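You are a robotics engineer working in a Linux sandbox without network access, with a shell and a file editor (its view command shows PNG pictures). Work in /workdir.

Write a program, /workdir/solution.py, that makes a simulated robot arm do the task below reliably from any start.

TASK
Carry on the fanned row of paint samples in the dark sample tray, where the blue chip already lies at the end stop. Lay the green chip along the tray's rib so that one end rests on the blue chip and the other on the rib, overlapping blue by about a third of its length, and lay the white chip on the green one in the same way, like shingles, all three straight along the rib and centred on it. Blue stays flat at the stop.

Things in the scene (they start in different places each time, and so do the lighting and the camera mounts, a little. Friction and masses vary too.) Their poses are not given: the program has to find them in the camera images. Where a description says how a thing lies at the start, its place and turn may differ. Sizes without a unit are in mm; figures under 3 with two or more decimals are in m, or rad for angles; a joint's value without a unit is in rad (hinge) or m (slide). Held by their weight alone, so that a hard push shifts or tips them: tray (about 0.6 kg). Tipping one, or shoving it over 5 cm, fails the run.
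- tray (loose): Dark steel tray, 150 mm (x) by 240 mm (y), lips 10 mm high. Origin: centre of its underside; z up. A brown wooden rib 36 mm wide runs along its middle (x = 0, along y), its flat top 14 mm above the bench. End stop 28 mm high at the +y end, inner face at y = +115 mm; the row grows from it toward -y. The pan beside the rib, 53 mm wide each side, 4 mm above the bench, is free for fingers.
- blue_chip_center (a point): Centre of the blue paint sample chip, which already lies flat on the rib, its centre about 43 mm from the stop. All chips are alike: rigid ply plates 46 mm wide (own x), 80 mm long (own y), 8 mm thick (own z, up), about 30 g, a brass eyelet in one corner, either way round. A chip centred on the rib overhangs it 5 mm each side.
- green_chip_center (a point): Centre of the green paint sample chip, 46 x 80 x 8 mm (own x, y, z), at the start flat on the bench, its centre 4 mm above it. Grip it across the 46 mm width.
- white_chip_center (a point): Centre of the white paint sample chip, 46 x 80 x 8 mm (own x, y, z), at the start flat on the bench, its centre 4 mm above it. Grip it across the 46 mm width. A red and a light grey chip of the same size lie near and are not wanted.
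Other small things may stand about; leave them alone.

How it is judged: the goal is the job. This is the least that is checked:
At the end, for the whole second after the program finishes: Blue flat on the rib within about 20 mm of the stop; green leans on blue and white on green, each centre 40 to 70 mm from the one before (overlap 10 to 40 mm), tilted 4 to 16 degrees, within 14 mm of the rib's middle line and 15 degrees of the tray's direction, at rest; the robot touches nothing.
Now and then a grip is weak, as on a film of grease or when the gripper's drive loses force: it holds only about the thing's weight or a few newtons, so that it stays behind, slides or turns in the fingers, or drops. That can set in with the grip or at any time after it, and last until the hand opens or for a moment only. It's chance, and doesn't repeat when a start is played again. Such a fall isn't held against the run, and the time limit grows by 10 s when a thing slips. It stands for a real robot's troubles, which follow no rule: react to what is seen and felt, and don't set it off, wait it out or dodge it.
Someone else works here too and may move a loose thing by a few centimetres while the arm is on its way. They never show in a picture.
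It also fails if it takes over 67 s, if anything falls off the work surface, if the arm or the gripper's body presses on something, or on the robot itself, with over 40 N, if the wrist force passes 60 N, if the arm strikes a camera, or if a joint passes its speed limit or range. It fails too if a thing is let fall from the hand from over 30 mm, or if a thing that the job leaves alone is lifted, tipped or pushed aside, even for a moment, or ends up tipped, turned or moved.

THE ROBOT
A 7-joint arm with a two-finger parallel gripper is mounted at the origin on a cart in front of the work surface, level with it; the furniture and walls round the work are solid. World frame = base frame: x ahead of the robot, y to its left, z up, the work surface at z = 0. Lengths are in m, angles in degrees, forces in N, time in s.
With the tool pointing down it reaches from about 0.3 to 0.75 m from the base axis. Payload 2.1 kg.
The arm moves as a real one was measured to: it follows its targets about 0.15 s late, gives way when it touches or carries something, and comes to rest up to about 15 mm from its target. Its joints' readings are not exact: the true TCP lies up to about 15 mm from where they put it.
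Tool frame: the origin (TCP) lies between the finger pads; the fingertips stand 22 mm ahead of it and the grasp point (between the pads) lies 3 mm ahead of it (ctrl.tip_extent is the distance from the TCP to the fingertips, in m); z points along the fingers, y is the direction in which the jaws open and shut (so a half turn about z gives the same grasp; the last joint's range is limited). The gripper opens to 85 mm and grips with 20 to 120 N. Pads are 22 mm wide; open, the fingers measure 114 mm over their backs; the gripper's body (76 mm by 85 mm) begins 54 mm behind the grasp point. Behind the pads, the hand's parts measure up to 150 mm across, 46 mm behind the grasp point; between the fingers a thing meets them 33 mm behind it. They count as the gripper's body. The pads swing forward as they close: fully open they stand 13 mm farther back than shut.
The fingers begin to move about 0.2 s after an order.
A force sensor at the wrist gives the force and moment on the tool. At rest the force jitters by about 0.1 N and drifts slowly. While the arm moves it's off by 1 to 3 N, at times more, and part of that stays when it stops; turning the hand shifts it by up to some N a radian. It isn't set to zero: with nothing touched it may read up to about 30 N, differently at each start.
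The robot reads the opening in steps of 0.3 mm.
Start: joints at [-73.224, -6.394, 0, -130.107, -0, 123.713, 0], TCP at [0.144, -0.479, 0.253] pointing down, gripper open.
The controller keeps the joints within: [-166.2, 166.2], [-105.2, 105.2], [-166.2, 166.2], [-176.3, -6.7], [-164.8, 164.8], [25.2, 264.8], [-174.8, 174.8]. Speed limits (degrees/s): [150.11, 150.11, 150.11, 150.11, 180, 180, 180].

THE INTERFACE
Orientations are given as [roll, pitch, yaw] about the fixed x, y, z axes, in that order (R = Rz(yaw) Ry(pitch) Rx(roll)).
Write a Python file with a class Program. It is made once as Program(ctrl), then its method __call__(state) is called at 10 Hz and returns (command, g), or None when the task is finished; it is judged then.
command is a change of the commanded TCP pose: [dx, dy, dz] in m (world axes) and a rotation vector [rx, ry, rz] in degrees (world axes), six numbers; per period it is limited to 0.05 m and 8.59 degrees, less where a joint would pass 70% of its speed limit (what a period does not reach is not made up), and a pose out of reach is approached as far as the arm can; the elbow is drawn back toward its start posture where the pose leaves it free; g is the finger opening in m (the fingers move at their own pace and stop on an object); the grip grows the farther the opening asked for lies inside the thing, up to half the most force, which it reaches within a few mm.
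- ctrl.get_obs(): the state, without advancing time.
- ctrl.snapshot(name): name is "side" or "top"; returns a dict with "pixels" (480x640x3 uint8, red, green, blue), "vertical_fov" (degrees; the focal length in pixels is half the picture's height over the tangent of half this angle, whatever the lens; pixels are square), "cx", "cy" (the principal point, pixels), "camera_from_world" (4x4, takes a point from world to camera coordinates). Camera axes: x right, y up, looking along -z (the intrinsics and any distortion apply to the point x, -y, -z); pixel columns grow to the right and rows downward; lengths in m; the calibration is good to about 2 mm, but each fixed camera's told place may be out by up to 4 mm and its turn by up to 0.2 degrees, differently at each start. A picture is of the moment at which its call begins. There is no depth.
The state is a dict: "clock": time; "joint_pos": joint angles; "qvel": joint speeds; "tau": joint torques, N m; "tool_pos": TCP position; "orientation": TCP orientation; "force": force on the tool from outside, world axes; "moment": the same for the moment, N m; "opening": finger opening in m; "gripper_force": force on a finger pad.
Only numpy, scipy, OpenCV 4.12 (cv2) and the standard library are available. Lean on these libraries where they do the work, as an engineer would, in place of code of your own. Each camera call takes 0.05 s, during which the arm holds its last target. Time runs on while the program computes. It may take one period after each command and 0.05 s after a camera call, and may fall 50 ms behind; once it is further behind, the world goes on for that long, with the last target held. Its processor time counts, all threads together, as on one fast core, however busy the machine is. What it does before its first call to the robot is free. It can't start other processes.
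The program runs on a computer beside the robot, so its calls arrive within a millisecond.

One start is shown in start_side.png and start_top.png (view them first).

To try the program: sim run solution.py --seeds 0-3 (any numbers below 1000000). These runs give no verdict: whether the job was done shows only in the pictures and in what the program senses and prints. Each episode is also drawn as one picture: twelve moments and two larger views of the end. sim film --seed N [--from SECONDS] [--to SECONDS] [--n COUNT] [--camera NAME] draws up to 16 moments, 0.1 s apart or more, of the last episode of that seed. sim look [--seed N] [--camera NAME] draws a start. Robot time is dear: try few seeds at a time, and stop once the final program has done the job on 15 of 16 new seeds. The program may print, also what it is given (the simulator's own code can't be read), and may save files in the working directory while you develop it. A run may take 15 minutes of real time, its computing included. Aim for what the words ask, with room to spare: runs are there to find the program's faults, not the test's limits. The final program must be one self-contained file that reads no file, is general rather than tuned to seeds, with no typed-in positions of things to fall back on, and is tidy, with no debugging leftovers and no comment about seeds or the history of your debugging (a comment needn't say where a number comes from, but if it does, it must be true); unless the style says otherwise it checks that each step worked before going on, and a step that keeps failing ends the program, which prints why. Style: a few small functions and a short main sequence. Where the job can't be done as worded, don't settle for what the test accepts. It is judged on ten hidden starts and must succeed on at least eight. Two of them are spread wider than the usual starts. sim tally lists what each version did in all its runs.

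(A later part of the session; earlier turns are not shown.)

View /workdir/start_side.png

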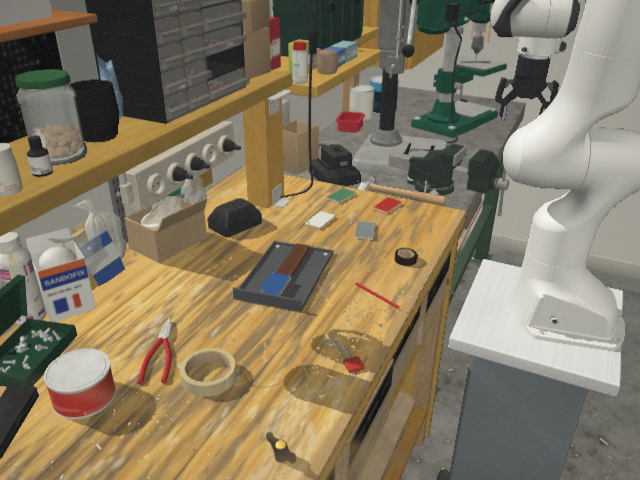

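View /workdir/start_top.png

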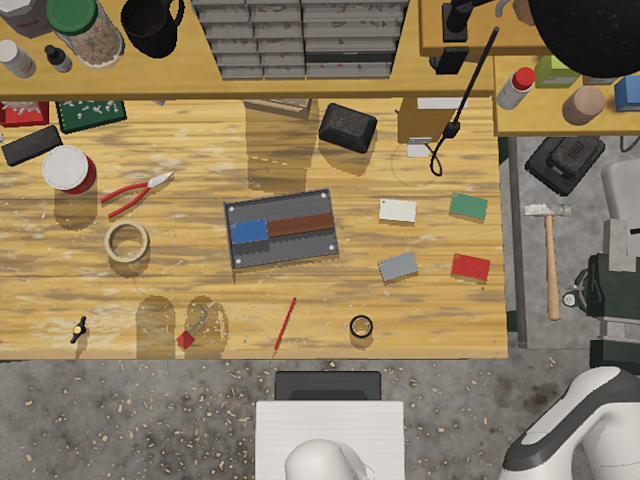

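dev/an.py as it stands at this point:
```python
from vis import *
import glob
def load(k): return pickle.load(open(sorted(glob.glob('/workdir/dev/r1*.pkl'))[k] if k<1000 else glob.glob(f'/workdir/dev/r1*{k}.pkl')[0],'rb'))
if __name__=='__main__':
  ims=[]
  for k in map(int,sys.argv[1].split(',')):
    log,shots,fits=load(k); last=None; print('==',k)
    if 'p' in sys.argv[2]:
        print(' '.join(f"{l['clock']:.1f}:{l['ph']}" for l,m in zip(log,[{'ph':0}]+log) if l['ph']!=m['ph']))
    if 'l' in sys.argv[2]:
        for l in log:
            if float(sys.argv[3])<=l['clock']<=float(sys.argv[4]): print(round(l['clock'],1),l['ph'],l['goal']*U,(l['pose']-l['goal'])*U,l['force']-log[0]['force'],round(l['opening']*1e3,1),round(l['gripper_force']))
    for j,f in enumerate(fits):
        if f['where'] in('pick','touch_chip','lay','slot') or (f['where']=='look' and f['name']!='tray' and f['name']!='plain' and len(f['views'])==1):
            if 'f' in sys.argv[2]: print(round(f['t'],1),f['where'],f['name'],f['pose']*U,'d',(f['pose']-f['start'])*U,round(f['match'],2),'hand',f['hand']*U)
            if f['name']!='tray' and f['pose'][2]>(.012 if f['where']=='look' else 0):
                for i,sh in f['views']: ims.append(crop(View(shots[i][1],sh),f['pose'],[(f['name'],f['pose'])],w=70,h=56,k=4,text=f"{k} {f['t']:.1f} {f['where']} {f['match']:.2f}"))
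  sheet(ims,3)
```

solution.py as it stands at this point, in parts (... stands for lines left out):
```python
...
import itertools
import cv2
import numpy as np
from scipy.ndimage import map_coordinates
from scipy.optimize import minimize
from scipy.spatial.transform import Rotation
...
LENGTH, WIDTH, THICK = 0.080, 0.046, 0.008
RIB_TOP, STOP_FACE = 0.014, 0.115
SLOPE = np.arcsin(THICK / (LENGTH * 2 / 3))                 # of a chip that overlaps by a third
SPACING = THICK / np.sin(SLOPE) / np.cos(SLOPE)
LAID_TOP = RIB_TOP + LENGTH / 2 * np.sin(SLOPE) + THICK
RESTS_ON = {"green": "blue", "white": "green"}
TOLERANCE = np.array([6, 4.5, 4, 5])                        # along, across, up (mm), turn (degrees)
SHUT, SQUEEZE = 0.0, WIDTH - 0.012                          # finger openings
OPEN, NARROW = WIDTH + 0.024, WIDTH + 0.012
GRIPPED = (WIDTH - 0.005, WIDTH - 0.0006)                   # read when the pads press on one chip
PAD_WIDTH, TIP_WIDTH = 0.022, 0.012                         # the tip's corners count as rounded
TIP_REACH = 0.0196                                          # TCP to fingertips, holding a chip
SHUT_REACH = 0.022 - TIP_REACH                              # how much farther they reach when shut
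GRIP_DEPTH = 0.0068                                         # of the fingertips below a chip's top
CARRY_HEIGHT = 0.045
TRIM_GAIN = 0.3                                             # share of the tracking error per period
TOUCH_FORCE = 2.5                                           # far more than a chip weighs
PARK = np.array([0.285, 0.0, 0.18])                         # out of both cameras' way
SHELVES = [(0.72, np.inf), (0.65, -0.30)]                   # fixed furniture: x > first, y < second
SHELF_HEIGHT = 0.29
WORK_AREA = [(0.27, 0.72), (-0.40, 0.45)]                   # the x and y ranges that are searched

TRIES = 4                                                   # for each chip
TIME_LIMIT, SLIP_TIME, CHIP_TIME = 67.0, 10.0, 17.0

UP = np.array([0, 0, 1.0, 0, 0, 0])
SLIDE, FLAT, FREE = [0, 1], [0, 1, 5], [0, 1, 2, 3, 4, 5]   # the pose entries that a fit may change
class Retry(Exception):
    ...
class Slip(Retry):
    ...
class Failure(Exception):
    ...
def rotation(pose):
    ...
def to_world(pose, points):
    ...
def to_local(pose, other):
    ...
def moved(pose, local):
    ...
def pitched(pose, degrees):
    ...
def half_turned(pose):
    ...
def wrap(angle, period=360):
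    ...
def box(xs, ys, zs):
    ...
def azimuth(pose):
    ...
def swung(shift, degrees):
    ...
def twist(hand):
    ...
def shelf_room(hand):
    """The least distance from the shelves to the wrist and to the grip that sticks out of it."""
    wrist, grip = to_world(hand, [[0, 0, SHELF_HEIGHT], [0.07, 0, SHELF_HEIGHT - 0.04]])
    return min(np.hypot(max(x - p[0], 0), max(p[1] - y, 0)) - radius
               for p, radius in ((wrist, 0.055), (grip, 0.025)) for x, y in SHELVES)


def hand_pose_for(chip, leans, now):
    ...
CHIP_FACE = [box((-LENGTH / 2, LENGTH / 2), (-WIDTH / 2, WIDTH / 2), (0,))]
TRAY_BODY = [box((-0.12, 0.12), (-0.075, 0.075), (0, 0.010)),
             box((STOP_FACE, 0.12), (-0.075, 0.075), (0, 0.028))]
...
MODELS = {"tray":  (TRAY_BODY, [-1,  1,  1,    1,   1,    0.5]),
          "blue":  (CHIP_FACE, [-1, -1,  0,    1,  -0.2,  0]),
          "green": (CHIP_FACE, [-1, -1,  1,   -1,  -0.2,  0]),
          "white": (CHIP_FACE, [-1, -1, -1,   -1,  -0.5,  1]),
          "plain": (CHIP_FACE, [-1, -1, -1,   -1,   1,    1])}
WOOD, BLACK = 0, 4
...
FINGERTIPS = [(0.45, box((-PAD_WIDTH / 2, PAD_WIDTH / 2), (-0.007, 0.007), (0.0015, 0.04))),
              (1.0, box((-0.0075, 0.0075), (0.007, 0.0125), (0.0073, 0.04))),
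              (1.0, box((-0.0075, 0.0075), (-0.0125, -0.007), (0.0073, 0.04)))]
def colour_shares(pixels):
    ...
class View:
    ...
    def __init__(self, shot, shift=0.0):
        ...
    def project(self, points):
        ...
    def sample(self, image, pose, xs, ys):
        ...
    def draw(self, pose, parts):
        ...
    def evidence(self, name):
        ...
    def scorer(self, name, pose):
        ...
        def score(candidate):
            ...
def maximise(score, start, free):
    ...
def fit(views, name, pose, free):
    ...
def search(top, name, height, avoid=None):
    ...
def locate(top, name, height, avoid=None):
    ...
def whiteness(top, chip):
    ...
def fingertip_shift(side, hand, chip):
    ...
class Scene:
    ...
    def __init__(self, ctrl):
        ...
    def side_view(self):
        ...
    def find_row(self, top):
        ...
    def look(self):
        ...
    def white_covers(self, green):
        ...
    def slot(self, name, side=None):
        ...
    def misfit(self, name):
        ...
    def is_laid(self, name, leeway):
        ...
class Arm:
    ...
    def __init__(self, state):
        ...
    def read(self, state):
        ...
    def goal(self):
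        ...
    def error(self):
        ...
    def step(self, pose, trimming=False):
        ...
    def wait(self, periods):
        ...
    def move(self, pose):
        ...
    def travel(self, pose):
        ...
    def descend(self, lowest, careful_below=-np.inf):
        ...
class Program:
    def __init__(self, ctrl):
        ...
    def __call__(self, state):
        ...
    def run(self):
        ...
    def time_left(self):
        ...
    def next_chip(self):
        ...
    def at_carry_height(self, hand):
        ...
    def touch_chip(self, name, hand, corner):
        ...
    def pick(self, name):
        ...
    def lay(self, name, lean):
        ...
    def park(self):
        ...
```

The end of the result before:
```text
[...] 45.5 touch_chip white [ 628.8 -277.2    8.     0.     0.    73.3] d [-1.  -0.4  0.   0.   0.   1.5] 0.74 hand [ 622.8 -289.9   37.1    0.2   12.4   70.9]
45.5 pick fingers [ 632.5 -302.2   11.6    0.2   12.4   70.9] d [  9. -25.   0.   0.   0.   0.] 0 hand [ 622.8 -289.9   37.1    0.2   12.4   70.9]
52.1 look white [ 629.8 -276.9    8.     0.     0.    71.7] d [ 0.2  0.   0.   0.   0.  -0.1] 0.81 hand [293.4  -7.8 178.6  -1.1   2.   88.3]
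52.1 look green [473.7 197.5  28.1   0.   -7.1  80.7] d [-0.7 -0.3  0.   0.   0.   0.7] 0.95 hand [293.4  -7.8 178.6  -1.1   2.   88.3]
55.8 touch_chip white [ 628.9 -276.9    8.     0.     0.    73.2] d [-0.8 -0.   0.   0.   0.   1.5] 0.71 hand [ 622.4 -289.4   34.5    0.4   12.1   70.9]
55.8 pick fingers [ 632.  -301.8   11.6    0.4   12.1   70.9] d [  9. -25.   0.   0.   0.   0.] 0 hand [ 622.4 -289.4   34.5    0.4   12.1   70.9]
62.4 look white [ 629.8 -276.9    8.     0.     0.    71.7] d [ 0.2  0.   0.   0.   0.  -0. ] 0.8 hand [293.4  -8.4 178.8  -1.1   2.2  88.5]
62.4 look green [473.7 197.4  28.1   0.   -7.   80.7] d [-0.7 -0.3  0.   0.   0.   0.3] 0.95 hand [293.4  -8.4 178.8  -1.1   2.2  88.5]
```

```bash
cd /workdir/dev && cat vis.py; cat > t_c.py <<'E'
from an import *
log,shots,fits=load(1048)
def at(t): return min(log,key=lambda l:abs(l['clock']-t))
for base,ts in ((27.8,[24.0,24.1,24.2,24.3,24.5,24.7,24.9,25.1,25.3,25.5,25.7,25.9,26.1,26.3]),(38.0,[34.7,34.9,35.1,35.3,35.5,35.7,35.9,36.1]),(48.2,[45.1,45.3,45.5,45.7,45.9,46.1])):
  b=at(base)
  for t in ts:
    l=at(t); F=np.array(l['force'])-b['force']; M=np.array(l['moment'])-b['moment']
    r=np.cross(F,M)/F.dot(F)
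    print(t,'tcp',np.array(l['tool_pos']).round(3),'F',F.round(1),'M',M.round(2),'r',r.round(3), 'op',round(l['opening']*1e3))
print(at(25)['joint_pos'])
import cv2
i=[f for f in fits if f['name']=='fingers'][1]['views'][0][0]
im=shots[i][1]['pixels'][0:260,220:480]
im2=shots[0][1]['pixels'][0:260,340:600]
cv2.imwrite('m.png',cv2.resize(np.hstack([im,im2]),None,fx=3,fy=3,interpolation=cv2.INTER_CUBIC)[...,::-1])
E
python t_c.py
```

View /workdir/dev/m.png

```text
import sys,pickle,time; sys.path.insert(0,'/workdir')
from solution import *
np.set_printoptions(precision=1,suppress=True,linewidth=200)
U=np.array([1e3]*3+[1]*3)
PAL=np.uint8([[60,150,200],[0,0,255],[0,200,0],[255,80,0],[0,0,0],[255,255,255]])
class C:
    def __init__(s,d): s.d=d
    def snapshot(s,n): return s.d[n]
def crop(view,centre,items=(),w=150,h=100,k=3,labels=True,text=''):
    u=np.round(view.project(np.asarray(centre)[:3])).astype(int); x0=int(np.clip(u[0]-w//2,0,640-w)); y0=int(np.clip(u[1]-h//2,0,480-h)); out=[]
    for j,im in enumerate((view.pixels[...,::-1],(view.shares@PAL).astype(np.uint8))[:1+labels]):
        im=cv2.resize(im[y0:y0+h,x0:x0+w],None,fx=k,fy=k,interpolation=cv2.INTER_NEAREST)
        if j==1 or not labels:
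          for n,p in items:
            for b in (MODELS[n][0] if n!='fingers' else [b for _,b in FINGERTIPS]):
                q=(view.project(to_world(p,b))-[x0,y0]+.5)*k-.5
                cv2.polylines(im,[cv2.convexHull((q*16).astype(np.int32))],True,(255,0,255),1,cv2.LINE_AA,4)
        if j==0: cv2.putText(im,text,(3,14),0,.5,(0,0,255),2)
        out.append(im)
    return np.hstack(out)
def sheet(ims,n,f='/workdir/dev/m.png'):
    ims=ims+[ims[0]*0]*(-len(ims)%n); cv2.imwrite(f,np.vstack([np.hstack(ims[i:i+n]) for i in range(0,len(ims),n)]))
24.0 tcp [ 0.6 -0.3  0.1] F [-0.7  0.3 -0.5] M [ 0.  0. -0.] r [ 0. -0. -0.] op 0
24.1 tcp [ 0.6 -0.3  0.1] F [0.4 0.1 0. ] M [ 0. -0. -0.] r [-0.  0. -0.] op 0
24.2 tcp [ 0.6 -0.3  0.1] F [-0.2 -0.2 -0.1] M [ 0. -0.  0.] r [-0.   0.   0.1] op 0
24.3 tcp [ 0.6 -0.3  0.1] F [-5.9 -0.1  0.2] M [-0.   0.5 -0.1] r [-0.  -0.  -0.1] op 0
24.5 tcp [ 0.6 -0.3  0.1] F [-6.9  1.5  0.6] M [0.1 0.6 0.1] r [-0.   0.  -0.1] op 0
24.7 tcp [ 0.6 -0.3  0.1] F [-11.2   1.6   2.1] M [0.1 0.8 0.1] r [-0.   0.  -0.1] op 0
24.9 tcp [ 0.6 -0.3  0.1] F [-14.8   1.3   2.9] M [0.1 1.1 0.1] r [-0.   0.  -0.1] op 0
25.1 tcp [ 0.6 -0.3  0.1] F [-15.3   2.   -0.8] M [0.1 1.4 0.1] r [ 0.   0.  -0.1] op 0
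25.3 tcp [ 0.6 -0.3  0.1] F [-21.9   3.8   0.4] M [0.3 1.9 0.2] r [ 0.   0.  -0.1] op 0
25.5 tcp [ 0.6 -0.3  0.1] F [-20.1   0.8  -0.9] M [0.1 1.9 0. ] r [ 0.   0.  -0.1] op 0
25.7 tcp [ 0.6 -0.3  0.1] F [-18.7  -4.9  -1.4] M [-0.4  1.7 -0.4] r [ 0.  -0.  -0.1] op 28
25.9 tcp [ 0.6 -0.3  0.1] F [-16.   -2.8  -1.9] M [-0.3  1.5 -0.4] r [ 0.  -0.  -0.1] op 58
26.1 tcp [ 0.6 -0.3  0.1] F [-12.2  -2.5  -1.6] M [-0.2  1.2 -0.2] r [ 0.  -0.  -0.1] op 70
26.3 tcp [ 0.6 -0.3  0.1] F [-8.4 -1.7 -1. ] M [-0.1  0.8 -0.1] r [ 0.  -0.  -0.1] op 70
34.7 tcp [ 0.6 -0.3  0.1] F [-3.3  0.   0.2] M [ 0.   0.3 -0. ] r [-0.  -0.  -0.1] op 0
34.9 tcp [ 0.6 -0.3  0.1] F [-2.6  0.8 -0.1] M [0.1 0.2 0. ] r [ 0.   0.  -0.1] op 0
35.1 tcp [ 0.6 -0.3  0.1] F [-6.8  0.4  1.4] M [0.1 0.5 0. ] r [-0.   0.  -0.1] op 0
35.3 tcp [ 0.6 -0.3  0.1] F [-10.9   0.2   2.3] M [ 0.1  0.8 -0. ] r [-0.   0.  -0.1] op 0
35.5 tcp [ 0.6 -0.3  0.1] F [-13.7   2.5  -0.2] M [0.2 1.2 0.2] r [ 0.   0.  -0.1] op 0
35.7 tcp [ 0.6 -0.3  0.1] F [-15.5   2.2  -1.5] M [0.2 1.5 0.2] r [ 0.   0.  -0.1] op 0
35.9 tcp [ 0.6 -0.3  0.1] F [-15.   -2.6  -1.4] M [-0.2  1.4 -0.3] r [ 0.  -0.  -0.1] op 13
36.1 tcp [ 0.6 -0.3  0.1] F [-12.8  -3.6  -0.7] M [-0.3  1.1 -0.3] r [ 0.  -0.  -0.1] op 43
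45.1 tcp [ 0.6 -0.3  0.1] F [-3.4  0.6  0.1] M [0.1 0.3 0. ] r [-0.   0.  -0.1] op 0
45.3 tcp [ 0.6 -0.3  0.1] F [-8.1  0.8  1.7] M [0.1 0.6 0. ] r [-0.   0.  -0.1] op 0
45.5 tcp [ 0.6 -0.3  0.1] F [-12.4   0.8   2.7] M [ 0.1  0.9 -0. ] r [-0.  -0.  -0.1] op 0
45.7 tcp [ 0.6 -0.3  0.1] F [-14.4   2.   -0.2] M [0.2 1.3 0.1] r [ 0.   0.  -0.1] op 0
45.9 tcp [ 0.6 -0.3  0.1] F [-16.    2.4  -1.7] M [0.2 1.6 0.1] r [ 0.   0.  -0.1] op 0
46.1 tcp [ 0.6 -0.3  0.1] F [-15.5  -2.5  -1.4] M [-0.2  1.5 -0.3] r [ 0.  -0.  -0.1] op 13
[-16.5  40.5  -6.  -94.4 -11.  134.3 -85. ]
```

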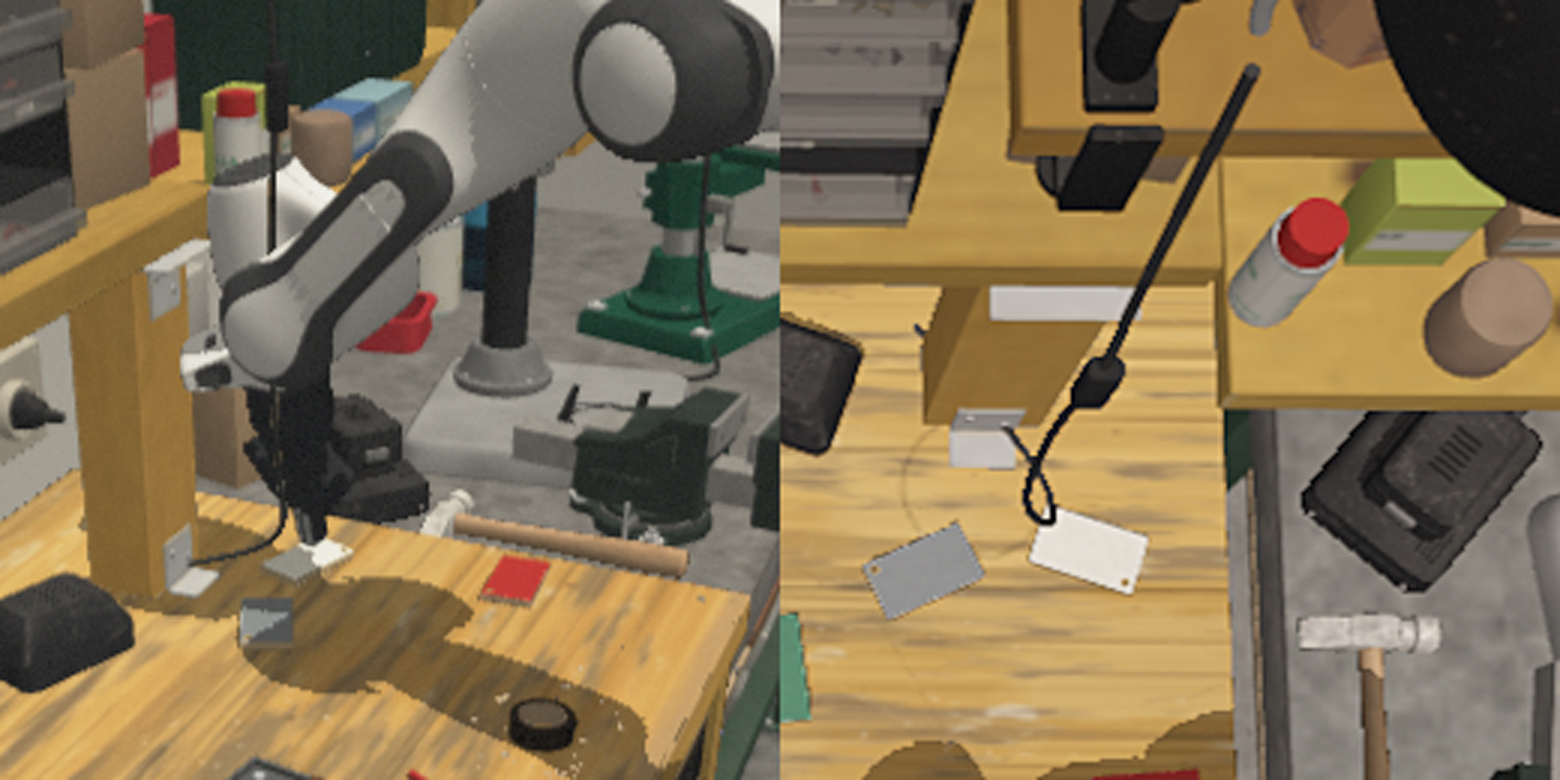

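```bash
cd /workdir/dev && cat > t_d.py <<'E'
from an import *
np.set_printoptions(precision=3)
log,shots,fits=load(1048)
top=View(shots[0][1]); side=View(shots[1][1])
def tri(pt,ps):
    A=[]
    for v,(u,w) in((top,pt),(side,ps)):
        A+= [v.matrix[0]-u*v.matrix[2], v.matrix[1]-w*v.matrix[2]]
    A=np.array(A); x=np.linalg.lstsq(A[:,:3],-A[:,3],rcond=None)[0]; return x, top.project(x)-pt, side.project(x)-ps
def onz(v,p,z):
    A=np.array([v.matrix[0]-p[0]*v.matrix[2], v.matrix[1]-p[1]*v.matrix[2]])
    return np.linalg.solve(A[:,:2],-A[:,3]-A[:,2]*z)
T=lambda x,y:(340+(x-780)/3,y/3); S=lambda x,y:(220+x/3,y/3)
print('post base top',onz(top,T(925,422),0),onz(top,T(1025,428),0))
print('post base side',onz(side,S(95,592),0),onz(side,S(163,600),0),onz(side,S(197,572),0))
print('plug',tri(T(1100,382),S(276,97)))
print('bend',tri(T(1047,520),S(280,525)))
print('bracket',onz(top,T(950,466),0),onz(top,T(1015,468),0))
for z in(.24,.26,.28,.3): print('shelf corner',z,onz(top,T(1225,405),z),'edge',onz(top,T(900,280),z))
def at(t): return min(log,key=lambda l:abs(l['clock']-t))
for base,ts in ((27.8,np.arange(24.2,26.7,.1)),(10.2,[10.4,10.5]),(18.5,[18.7,18.8])):
  b=at(base)
  for t in ts:
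    l=at(t); F=np.array(l['force'])-b['force']; M=np.array(l['moment'])-b['moment']
    r=np.cross(F,M)/F.dot(F)
    print(round(t,1),l['pose'],'F',F.round(1),'M',M.round(2),'r',r.round(3), 'op',round(l['opening']*1e3),(np.array(l['tau'])-b['tau']).round(1))
E
python t_d.py
```

```text
post base top [ 0.729 -0.158] [ 0.725 -0.233]
post base side [ 0.779 -0.159] [ 0.715 -0.169] [ 0.712 -0.23 ]
plug (array([ 0.606, -0.189,  0.441]), array([0.752, 1.902]), array([-1.555, -0.313]))
bend (array([ 0.634, -0.237,  0.06 ]), array([0.572, 1.577]), array([-1.508, -0.263]))
bracket [ 0.694 -0.176] [ 0.693 -0.225]
shelf corner 0.24 [ 0.664 -0.313] edge [ 0.744 -0.11 ]
shelf corner 0.26 [ 0.658 -0.307] edge [ 0.736 -0.108]
shelf corner 0.28 [ 0.651 -0.301] edge [ 0.728 -0.105]
shelf corner 0.3 [ 0.644 -0.295] edge [ 0.72  -0.103]
24.2 [ 0.632 -0.287  0.042 -1.772 11.544 73.864] F [-0.2 -0.2 -0.1] M [ 0.   -0.02  0.  ] r [-0.029  0.004  0.052] op 0 [-0.4 -1.7  0.9 -0.   1.2 -1.7  0.5]
24.3 [ 0.63  -0.288  0.04  -1.248 11.606 73.812] F [-5.9 -0.1  0.2] M [-0.03  0.51 -0.05] r [-0.003 -0.009 -0.085] op 0 [ 0.6 -2.3  1.5  2.5  1.3 -1.1  0.4]
24.4 [ 0.63  -0.288  0.04  -1.094 11.618 73.798] F [-6.   0.3 -0.3] M [ 0.02  0.55 -0.01] r [ 0.004 -0.002 -0.09 ] op 0 [ 0.4 -1.7  1.5  2.5  1.4 -1.2  0.5]
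24.5 [ 0.629 -0.288  0.04  -0.841 11.623 73.756] F [-6.9  1.5  0.6] M [0.12 0.56 0.1 ] r [-0.003  0.014 -0.08 ] op 0 [ 0.5 -0.9  1.2  2.4  1.5 -1.2  0.8]
24.6 [ 0.628 -0.288  0.04  -0.456 11.604 73.536] F [-9.1  1.6  1.4] M [0.14 0.69 0.11] r [-0.009  0.014 -0.075] op 0 [ 0.7 -0.3  1.2  2.6  1.4 -1.2  0.8]
24.7 [ 0.626 -0.288  0.04  -0.081 11.592 73.121] F [-11.2   1.6   2.1] M [0.12 0.83 0.11] r [-0.012  0.011 -0.072] op 0 [ 0.8  0.2  1.1  2.8  1.4 -1.2  0.8]
24.8 [ 0.625 -0.288  0.039  0.207 11.609 72.636] F [-12.7   1.8   2.6] M [0.12 0.93 0.08] r [-0.013  0.008 -0.07 ] op 0 [ 1.3  0.5  1.4  3.   1.3 -1.   0.7]
24.9 [ 0.624 -0.289  0.037  0.379 11.663 72.175] F [-14.8   1.3   2.9] M [0.11 1.06 0.07] r [-0.013  0.006 -0.069] op 0 [ 1.9  0.3  1.9  3.3  1.4 -1.   0.7]
25.0 [ 0.623 -0.29   0.034  0.472 11.739 71.8  ] F [-17.    1.6   3.4] M [0.11 1.18 0.05] r [-0.013  0.004 -0.066] op 0 [ 2.5 -0.7  2.3  4.1  1.4 -0.8  0.8]
25.1 [ 0.622 -0.29   0.033  0.787 11.827 71.655] F [-15.3   2.   -0.8] M [0.11 1.41 0.05] r [ 0.005  0.003 -0.091] op 0 [ 2.8 -3.3  2.3  5.7  1.4 -0.2  0.8]
25.2 [ 0.622 -0.29   0.034  1.023 11.863 71.646] F [-17.7   2.7  -0.3] M [0.21 1.62 0.14] r [ 0.003  0.008 -0.091] op 0 [ 2.8 -4.6  2.2  6.2  1.4 -0.2  0.8]
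25.3 [ 0.621 -0.29   0.034  1.227 11.896 71.641] F [-21.9   3.8   0.4] M [0.32 1.93 0.24] r [ 0.     0.011 -0.088] op 0 [ 2.8 -6.4  2.2  7.3  1.4  0.2  0.7]
25.4 [ 0.62  -0.29   0.034  1.428 11.927 71.641] F [-21.2   3.2  -0.9] M [0.27 1.97 0.17] r [ 0.005  0.007 -0.092] op 0 [ 3.  -7.1  2.4  7.6  1.3  0.3  0.8]
25.5 [ 0.62  -0.29   0.035  1.504 11.937 71.651] F [-20.1   0.8  -0.9] M [0.08 1.87 0.01] r [ 0.004  0.    -0.093] op 0 [ 4.4 -7.2  3.4  6.7  1.3  0.2  0.9]
25.6 [ 0.62  -0.289  0.035  1.56  11.954 71.454] F [-21.5  -1.8  -0.8] M [-0.19  2.   -0.22] r [ 0.004 -0.01  -0.093] op 13 [ 7.2 -7.1  5.7  5.2  1.2  0.4  0.6]
25.7 [ 0.619 -0.287  0.035  1.549 11.974 70.831] F [-18.7  -4.9  -1.4] M [-0.42  1.74 -0.39] r [ 0.012 -0.018 -0.092] op 28 [ 9.1 -6.9  7.2  4.2  0.9  0.3  0.4]
25.8 [ 0.619 -0.281  0.035  1.585 11.967 70.462] F [-16.9  -4.5  -1.4] M [-0.39  1.57 -0.4 ] r [ 0.013 -0.02  -0.092] op 43 [ 7.6 -6.7  6.2  3.8  0.9  0.4  0.3]
25.9 [ 0.619 -0.274  0.035  1.668 11.951 70.367] F [-16.   -2.8  -1.9] M [-0.3   1.46 -0.36] r [ 0.014 -0.019 -0.09 ] op 58 [ 5.5 -6.3  4.6  3.8  0.7  0.5  0.3]
26.0 [ 0.618 -0.269  0.036  1.741 11.928 70.554] F [-13.6  -3.1  -1.6] M [-0.25  1.34 -0.29] r [ 0.015 -0.018 -0.097] op 70 [ 5.  -6.4  4.2  3.5  0.5  1.   0.4]
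26.1 [ 0.619 -0.265  0.037  1.787 11.899 70.883] F [-12.2  -2.5  -1.6] M [-0.22  1.17 -0.24] r [ 0.016 -0.016 -0.094] op 70 [ 4.3 -6.   3.5  2.8  0.3  1.4  0.3]
26.2 [ 0.619 -0.261  0.038  1.661 11.844 71.161] F [-10.4  -2.   -2. ] M [-0.14  1.03 -0.18] r [ 0.02  -0.014 -0.094] op 70 [ 3.2 -5.1  2.7  2.1  0.1  1.3  0.3]
26.3 [ 0.621 -0.259  0.039  1.102 11.714 71.355] F [-8.4 -1.7 -1. ] M [-0.11  0.78 -0.13] r [ 0.014 -0.013 -0.09 ] op 70 [ 2.2 -4.1  1.9  1.2 -0.2  0.9  0.2]
26.4 [ 0.624 -0.258  0.039  0.356 11.56  71.452] F [-5.4 -0.7 -1.4] M [-0.08  0.51 -0.09] r [ 0.024 -0.012 -0.091] op 70 [ 1.7 -3.5  1.1  0.3 -0.3  0.7  0.3]
26.5 [ 0.626 -0.258  0.038 -0.375 11.496 71.548] F [-1.7 -0.1 -0.5] M [-0.03  0.2  -0.05] r [ 0.034 -0.02  -0.11 ] op 70 [ 0.8 -2.3  0.3 -0.7 -0.3  0.3  0.2]
26.6 [ 0.627 -0.259  0.037 -0.908 11.514 71.679] F [-0.   0.4 -0.1] M [-0.01 -0.    0.  ] r [-0.001  0.006  0.019] op 70 [-0.1 -1.1 -0.4 -1.6 -0.3  0.1  0.2]
10.4 [ 0.528 -0.021  0.013 -0.196 -0.131  7.138] F [-0.9  0.3  2.9] M [-0.02  0.09 -0.  ] r [-0.028 -0.006 -0.008] op 0 [-0.   1.1  0.  -0.7  0.1 -0.2 -0.2]
10.5 [ 0.528 -0.021  0.013 -0.213 -0.172  7.144] F [-1.1  0.7  3.8] M [0.04 0.28 0.  ] r [-0.066  0.01  -0.022] op 0 [-0.1  1.1 -0.  -0.5  0.2 -0.1 -0.2]
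18.7 [ 0.478  0.188  0.024 -0.276 -8.726 81.066] F [-0.2  0.6  3.2] M [ 0.01  0.12 -0.  ] r [-0.036  0.004 -0.004] op 44 [-0.   0.2 -0.1 -0.3 -0.1 -0.1 -0.1]
18.8 [ 0.479  0.188  0.024 -0.274 -8.729 81.032] F [-1.1 -0.2  5.4] M [-0.08  0.39  0.04] r [-0.069 -0.013 -0.015] op 44 [ 0.1  1.  -0.1 -0.7  0.  -0.3 -0.1]
```

```bash
cd /workdir/dev && ls; ls /workdir/pics | head -80; cat > t_e.py <<'E'
from an import *
log,shots,fits=load(1048)
ims=[]
def ring(c,r,z): return np.array([[c[0]+r*np.cos(a),c[1]+r*np.sin(a),z] for a in np.linspace(0,6.28,24)])
sel=[f for f in fits if f['where']=='look' and f['name']=='white' and len(f['views'])==1][1:2]
items=[]
for f in sel: items+=[(f['views'][0][0],f['hand']),(f['views'][0][0]+1,f['hand'])]
for f in fits:
    if f['name']=='fingers' and f['t']<26: items.append((f['views'][0][0],f['hand']))
for i,h in items:
    v=View(shots[i][1]); h=h-np.r_[swung(np.array([.0045,-.0118,.003,0,0,0]),azimuth(h))]
    u=v.project(to_world(h,[0,0,.24])).astype(int); x0=np.clip(u[0]-80,0,480); y0=np.clip(u[1]-80,0,320); k=4
    im=cv2.resize(v.pixels[y0:y0+160,x0:x0+160,::-1],None,fx=k,fy=k,interpolation=cv2.INTER_CUBIC).copy()
    for pts,col in((ring((.043,-.043),.04,.22),(0,0,255)),(ring((0,0),.055,.29),(255,0,0)),(ring((0,0),.055,.38),(0,200,0))):
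        q=(v.project(to_world(h,pts))-[x0,y0])*k
        cv2.polylines(im,[q.astype(np.int32)],True,col,1,cv2.LINE_AA)
    ims.append(im)
sheet(ims,2)
E
python t_e.py
```

View /workdir/dev/m.png

```text
a.py
an.py
b.py
c.py
cal.py
cal1799216335264361438.pkl
cal1799216337100930484.pkl
cal1799216338516620122.pkl
cal2.py
cal3.py
drop.cfg
drop.py
exp1.pkl
exp1.py
fing.pkl
geo.py
m.png
m.py
m2.png
prev.py
probe.py
r1799215786494123980.pkl
r1799215815905147063.pkl
r1799216084218569091.pkl
r1799216118856767929.pkl
r1799216159676323842.pkl
r1799216680745457816.pkl
r1799216694763231487.pkl
r1799216696396498792.pkl
r1799216736006929184.pkl
r1799216959004404846.pkl
r1799216982385713156.pkl
r1799216986990957261.pkl
r1799217017969793850.pkl
r1799217203534165980.pkl
r1799217213932862576.pkl
r1799217240597505501.pkl
r1799217243424416580.pkl
r1799217481408375817.pkl
r1799217510224055976.pkl
r1799217513757827155.pkl
r1799217925493601048.pkl
rec.py
st0.pkl
st1.pkl
st10.pkl
st11.pkl
st2.pkl
st3.pkl
st4.pkl
st5.pkl
st6.pkl
st7.pkl
st8.pkl
st9.pkl
t1.py
t2.py
t3.py
t4.py
t5.py
t6.py
t7.py
t8.py
t9.py
t_c.py
t_d.py
vis.py
z.py
film_13_0.png
film_15_0.png
film_15_1.png
film_18_0.png
film_18_1.png
film_18_2.png
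film_21_101.png
film_21_109.png
film_21_130.png
film_25_0.png
film_25_1.png
film_25_106.png
film_25_126.png
film_29_122.png
film_29_125.png
film_29_128.png
film_29_131.png
film_33_111.png
film_33_117.png
film_33_132.png
film_33_137.png
film_36_106.png
film_36_124.png
film_36_132.png
film_40_200.png
film_40_201.png
film_40_202.png
film_40_203.png
film_41_203.png
look_1.png
look_10.png
look_11.png
look_12.png
look_13.png
look_14.png
look_15.png
look_16.png
look_17.png
look_18.png
look_19.png
look_2.png
look_20.png
look_21.png
look_22.png
look_23.png
look_24.png
look_25.png
look_26.png
look_27.png
look_28.png
look_29.png
look_3.png
look_30.png
look_31.png
look_32.png
look_33.png
look_34.png
look_35.png
look_36.png
look_37.png
look_38.png
look_39.png
look_4.png
look_40.png
look_41.png
look_5.png
look_6.png
look_7.png
look_8.png
look_9.png
part_0_1.png
part_1_203.png
```

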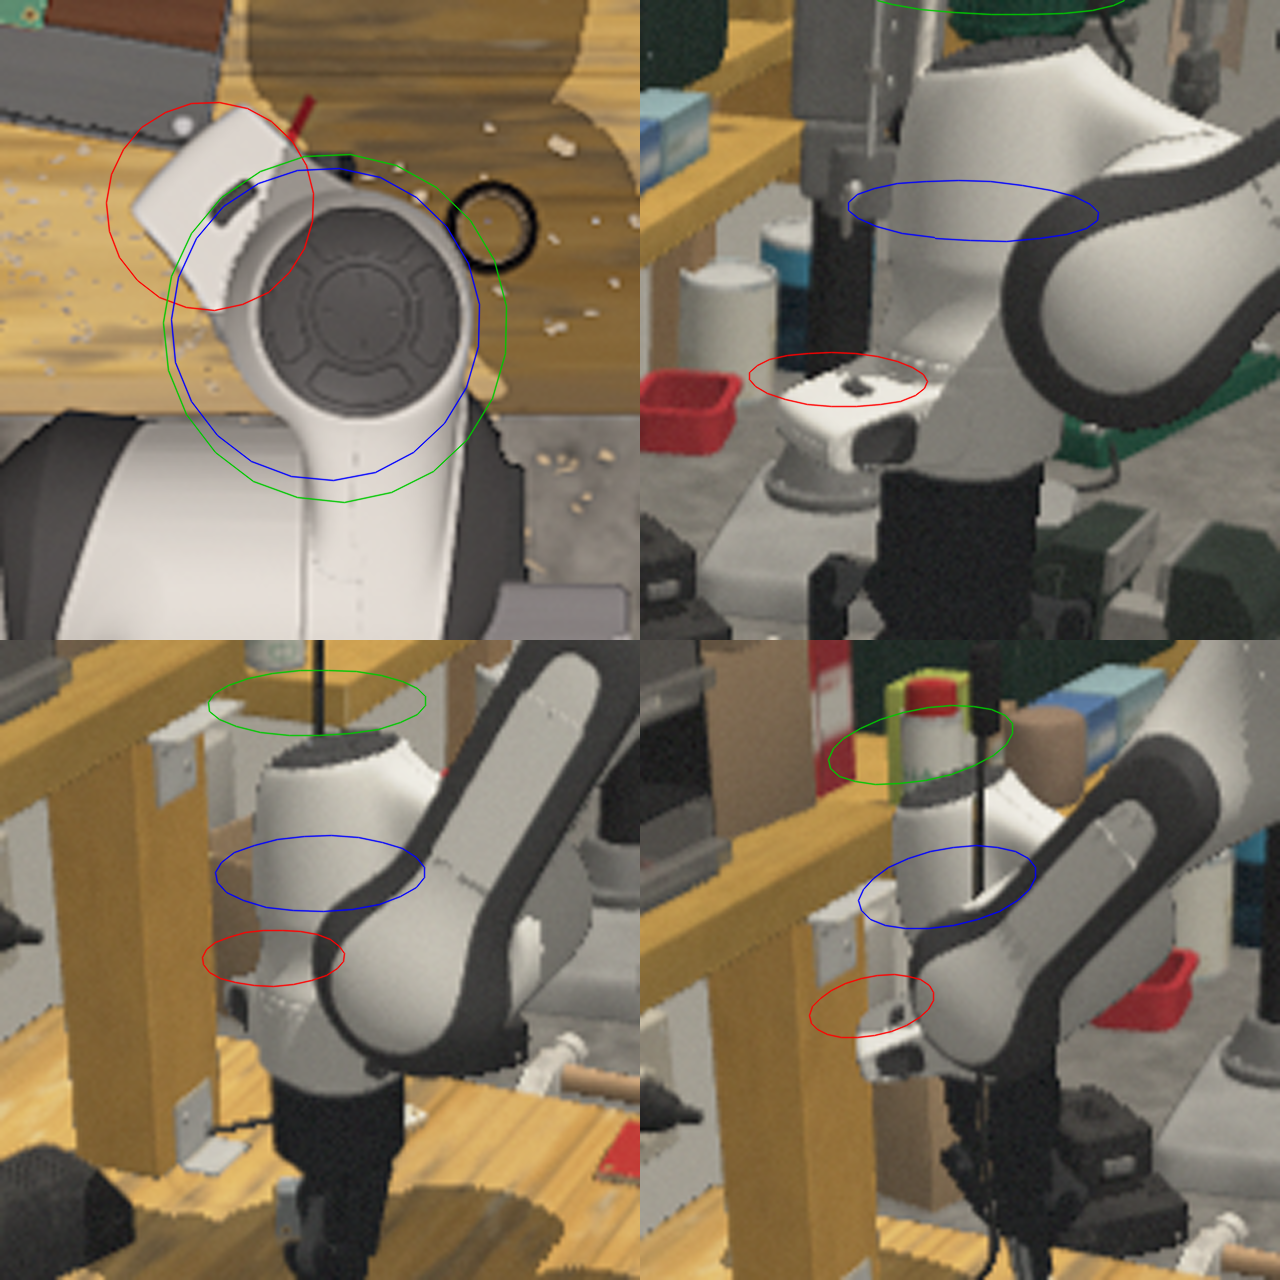

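```bash
cd /workdir/dev && grep -l look_ *.py; grep -h -A25 "look_" $(grep -l look_ *.py | tail -1) | head -50
```

```text
c.py
t4.py
t5.py
    px=cv2.imread(f'../pics/look_{k}.png')[...,::-1].copy(); top=View(dict(d,pixels=px))
    a,ma=search(top,'plain',THICK); b,mb=search(top,'plain',THICK,a); g,w=sorted((a,b),key=lambda c:whiteness(top,c))
    ms=[search(top,n,z)[1] for n,z in(('tray',0),('blue',.022),('green',THICK))]
    print(k+98,'%.2f %.2f w/g %.2f %.2f %.2f'%(ma,mb,whiteness(top,w),whiteness(top,g),min(ms)),end=' | ')
    for _ in range(25):
        c=top.project((w if rng.random()<.7 else g)[:3]); th=rng.uniform(0,6.3); R=rng.uniform(25,80); o=c+(R+rng.uniform(-30,20))*np.array([np.cos(th),np.sin(th)])
        top.pixels=np.uint8(px*np.where(np.hypot(xx-o[0],yy-o[1])<R,.6,1)[...,None]); N+=1; bad+=whiteness(top,w)<whiteness(top,g)
print('\nwrong',bad,'of',N)
```

```bash
cd /workdir/dev && head -6 t5.py; cat > t_f.py <<'E'
from vis import *
d=pickle.load(open('st0.pkl','rb'))
d=d['top'] if isinstance(d,dict) else d
print(type(d))
out=[]
for k in range(2,42):
    px=cv2.imread(f'../pics/look_{k}.png')[...,::-1].copy(); top=View(dict(d,pixels=px))
    a,ma=search(top,'plain',THICK); b,mb=search(top,'plain',THICK,a); g,w=sorted((a,b),key=lambda c:whiteness(top,c))
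    out.append([w,search(top,'green',THICK)[0],g,search(top,'tray',0)[0]])
out=np.array(out); np.save('looks.npy',out)
for j,n in enumerate(('white','green','grey','tray')): print(n,(out[:,j]*U).min(0),(out[:,j]*U).max(0))
print(np.round(out[np.argsort(-out[:,0,0])[:12],0]*U)[:,[0,1,5]])
print(np.round(out[np.argsort(-out[:,1,0])[:12],1]*U)[:,[0,1,5]])
E
python t_f.py
```

```text
from vis import *
d=pickle.load(open('st0.pkl','rb'))['top']; rng=np.random.default_rng(0); bad=0; N=0; W=[];G=[]
yy,xx=np.mgrid[:480,:640]
for k in range(2,42):
    px=cv2.imread(f'../pics/look_{k}.png')[...,::-1].copy(); top=View(dict(d,pixels=px))
    a,ma=search(top,'plain',THICK); b,mb=search(top,'plain',THICK,a); g,w=sorted((a,b),key=lambda c:whiteness(top,c))
<class 'dict'>
white [ 329.4 -338.6    8.     0.     0.    -3.8] [675.6 -16.4   8.    0.    0.  172.9]
green [ 359.3 -305.8    8.     0.     0.     1.2] [654.1 -13.6   8.    0.    0.  171.2]
grey [ 319.2 -324.6    8.     0.     0.    59.9] [640.5 -94.5   8.    0.    0.  128.9]
tray [436.7  17.3   0.    0.    0.   74. ] [633.1 313.4   0.    0.    0.  107.6]
[[ 676. -302.   42.]
 [ 637. -222.  136.]
 [ 633. -229.  163.]
 [ 629. -270.   58.]
 [ 615.  -43.  119.]
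 [ 611. -216.   20.]
 [ 597. -228.  104.]
 [ 592. -160.  155.]
 [ 592. -220.   17.]
 [ 591. -153.  128.]
 [ 585.  -46.   98.]
 [ 574.  -47.   93.]]
[[ 654. -227.   19.]
 [ 633. -175.  169.]
 [ 626. -210.   41.]
 [ 621. -229.   27.]
 [ 619. -254.   27.]
 [ 611. -151.   41.]
 [ 606.  -88.   82.]
 [ 606. -274.    1.]
 [ 594. -186.  123.]
 [ 592. -161.   76.]
 [ 574. -304.    2.]
 [ 570. -146.   95.]]
```

```bash
cd /workdir && cp solution.py dev/v8.py && python - <<'E'
s=open('solution.py').read()
s=s.replace('''SHELF_HEIGHT = 0.29
''','''WRIST = [((0, 0, 0.22), 0.05), ((0, 0, 0.29), 0.05),        # (centre in the hand's frame, radius)
         ((0.04, -0.04, 0.20), 0.04)]                       # the handle on the last link
''')
s=s.replace('''    """The least distance from the shelves to the wrist and to the grip that sticks out of it."""
    wrist, grip = to_world(hand, [[0, 0, SHELF_HEIGHT], [0.07, 0, SHELF_HEIGHT - 0.04]])
    return min(np.hypot(max(x - p[0], 0), max(p[1] - y, 0)) - radius
               for p, radius in ((wrist, 0.055), (grip, 0.025)) for x, y in SHELVES)
''','''    """The least distance from the wrist to the shelves, seen from above."""
    centres, radii = zip(*WRIST)
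    return min(np.hypot(max(x - p[0], 0), max(p[1] - y, 0)) - radius
               for p, radius in zip(to_world(hand, centres), radii) for x, y in SHELVES)
''')
open('solution.py','w').write(s)
E
cd dev; cat > t_g.py <<'E'
from vis import *
import solution as S
L=np.load('looks.npy')
def path(start,pose):
    a=Arm.__new__(Arm); a.path=[start]*3; out=[]
    def step(p,trimming=False):
        a.path=a.path[1:]+[p]; out.append(p); yield
    a.step=step
    for _ in a.travel(pose): pass
    return out
rng=np.random.default_rng(0)
def job(g,w,t):
    now=np.array([.144,-.479,.233,0,0,-73.2]); rooms=[]; ends=[]; n=0; info=[]
    for k,c in enumerate((g,w)):
        h,lean=hand_pose_for(c,range(-20,21,4),now)
        p=path(now,h+.032*UP); ends.append(shelf_room(h))
        goal=pitched(moved(t,[.02-.053*k,0,LAID_TOP]),-8.6)
        h2,_=hand_pose_for(goal,[lean],h); ends.append(shelf_room(h2))
        p+=path(h+.04*UP,h2+.02*UP); now=np.r_[PARK,0,0,np.copysign(90,twist(h2))]
        p+=path(h2+.035*UP,now); n+=len(p); rooms.append(min(map(shelf_room,p))); info.append((lean,round(twist(h)),round(twist(h2))))
    return min(rooms),min(ends),n,info
R=[]
for k,(w,g,_,t) in enumerate(L):
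    t=t.copy(); t[5]=t[5]%180
    r=job(g,w,t); R.append(r[:3])
    if r[0]<.03: print(k+100,'path %.0f end %.0f'%(r[0]*1e3,r[1]*1e3),r[2:],(g*U)[[0,1,5]],(w*U)[[0,1,5]],(t*U)[[0,1,5]])
print('mean periods',np.mean([r[2] for r in R]))
R=[]
for i in range(300):
    c=lambda:np.array([rng.uniform(.5,.63),rng.uniform(-.34,0),THICK,0,0,rng.uniform(0,180)])
    g,w=c(),c(); t=np.array([rng.uniform(.43,.64),rng.uniform(0,.32),0,0,0,rng.uniform(70,110)])
    r=job(g,w,t); R.append(r[:2])
R=np.array(R)*1e3; print('path pct',np.percentile(R[:,0],[0,1,5,20,50]),'end',np.percentile(R[:,1],[0,1,5,20,50]),'path worse than end & <20:',((R[:,0]<R[:,1]-2)&(R[:,0]<20)).sum())
E
python t_g.py
```

```text
107 path 30 end 30 (104, [(0, 76, 76), (0, 123, 82)]) [ 520.  -171.5   57.9] [ 544.3 -323.3   92.4] [445.5 172.4  99.6]
115 path 27 end 27 (113, [(0, -133, -95), (0, -104, -89)]) [ 621.  -228.8   27.2] [ 465.2 -233.2   49.4] [483.8 121.5 101. ]
119 path 26 end 26 (146, [(0, 87, 54), (-12, -25, 58)]) [ 548.8 -112.9   75.4] [ 637.2 -221.5  136.3] [576.  264.3  79.7]
122 path 26 end 26 (115, [(0, -150, -109), (0, -143, -104)]) [ 573.9 -303.7    2. ] [ 591.7 -220.2   17. ] [519.7  81.1  81.6]
125 path -20 end -20 (126, [(0, -113, -121), (20, -114, -117)]) [ 567.1 -243.4   44. ] [ 675.6 -302.4   41.8] [568.6 183.6  78.2]
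126 path 25 end 25 (123, [(16, -142, -86), (0, -76, -81)]) [ 654.1 -227.3   18.8] [ 482.1 -260.9   75.4] [553.6 113.6 107.6]
129 path 26 end 26 (151, [(12, -130, -98), (0, -17, -93)]) [ 618.8 -253.9   27.2] [ 364.3 -188.2  135.6] [607.3 196.  101.9]
131 path 9 end 9 (121, [(0, -56, -125), (-12, -99, -121)]) [ 523.4 -187.   103.9] [ 629.2 -270.2   57.7] [560.1 210.3  77.1]
133 path 29 end 29 (125, [(8, -155, -100), (0, -60, -95)]) [ 605.5 -273.9    1.2] [ 488.  -320.2   86.6] [586.2 124.2  94.2]
135 path 29 end 29 (109, [(-4, 5, -78), (0, -72, -73)]) [ 632.7 -175.2  169.4] [ 461.2 -140.1   90.8] [579.5  20.3 105.8]
mean periods 113.325
path pct [ 9.4 16.6 23.1 27.4 35.6] end [ 9.4 16.6 23.1 27.4 35.6] path worse than end & <20: 0
```

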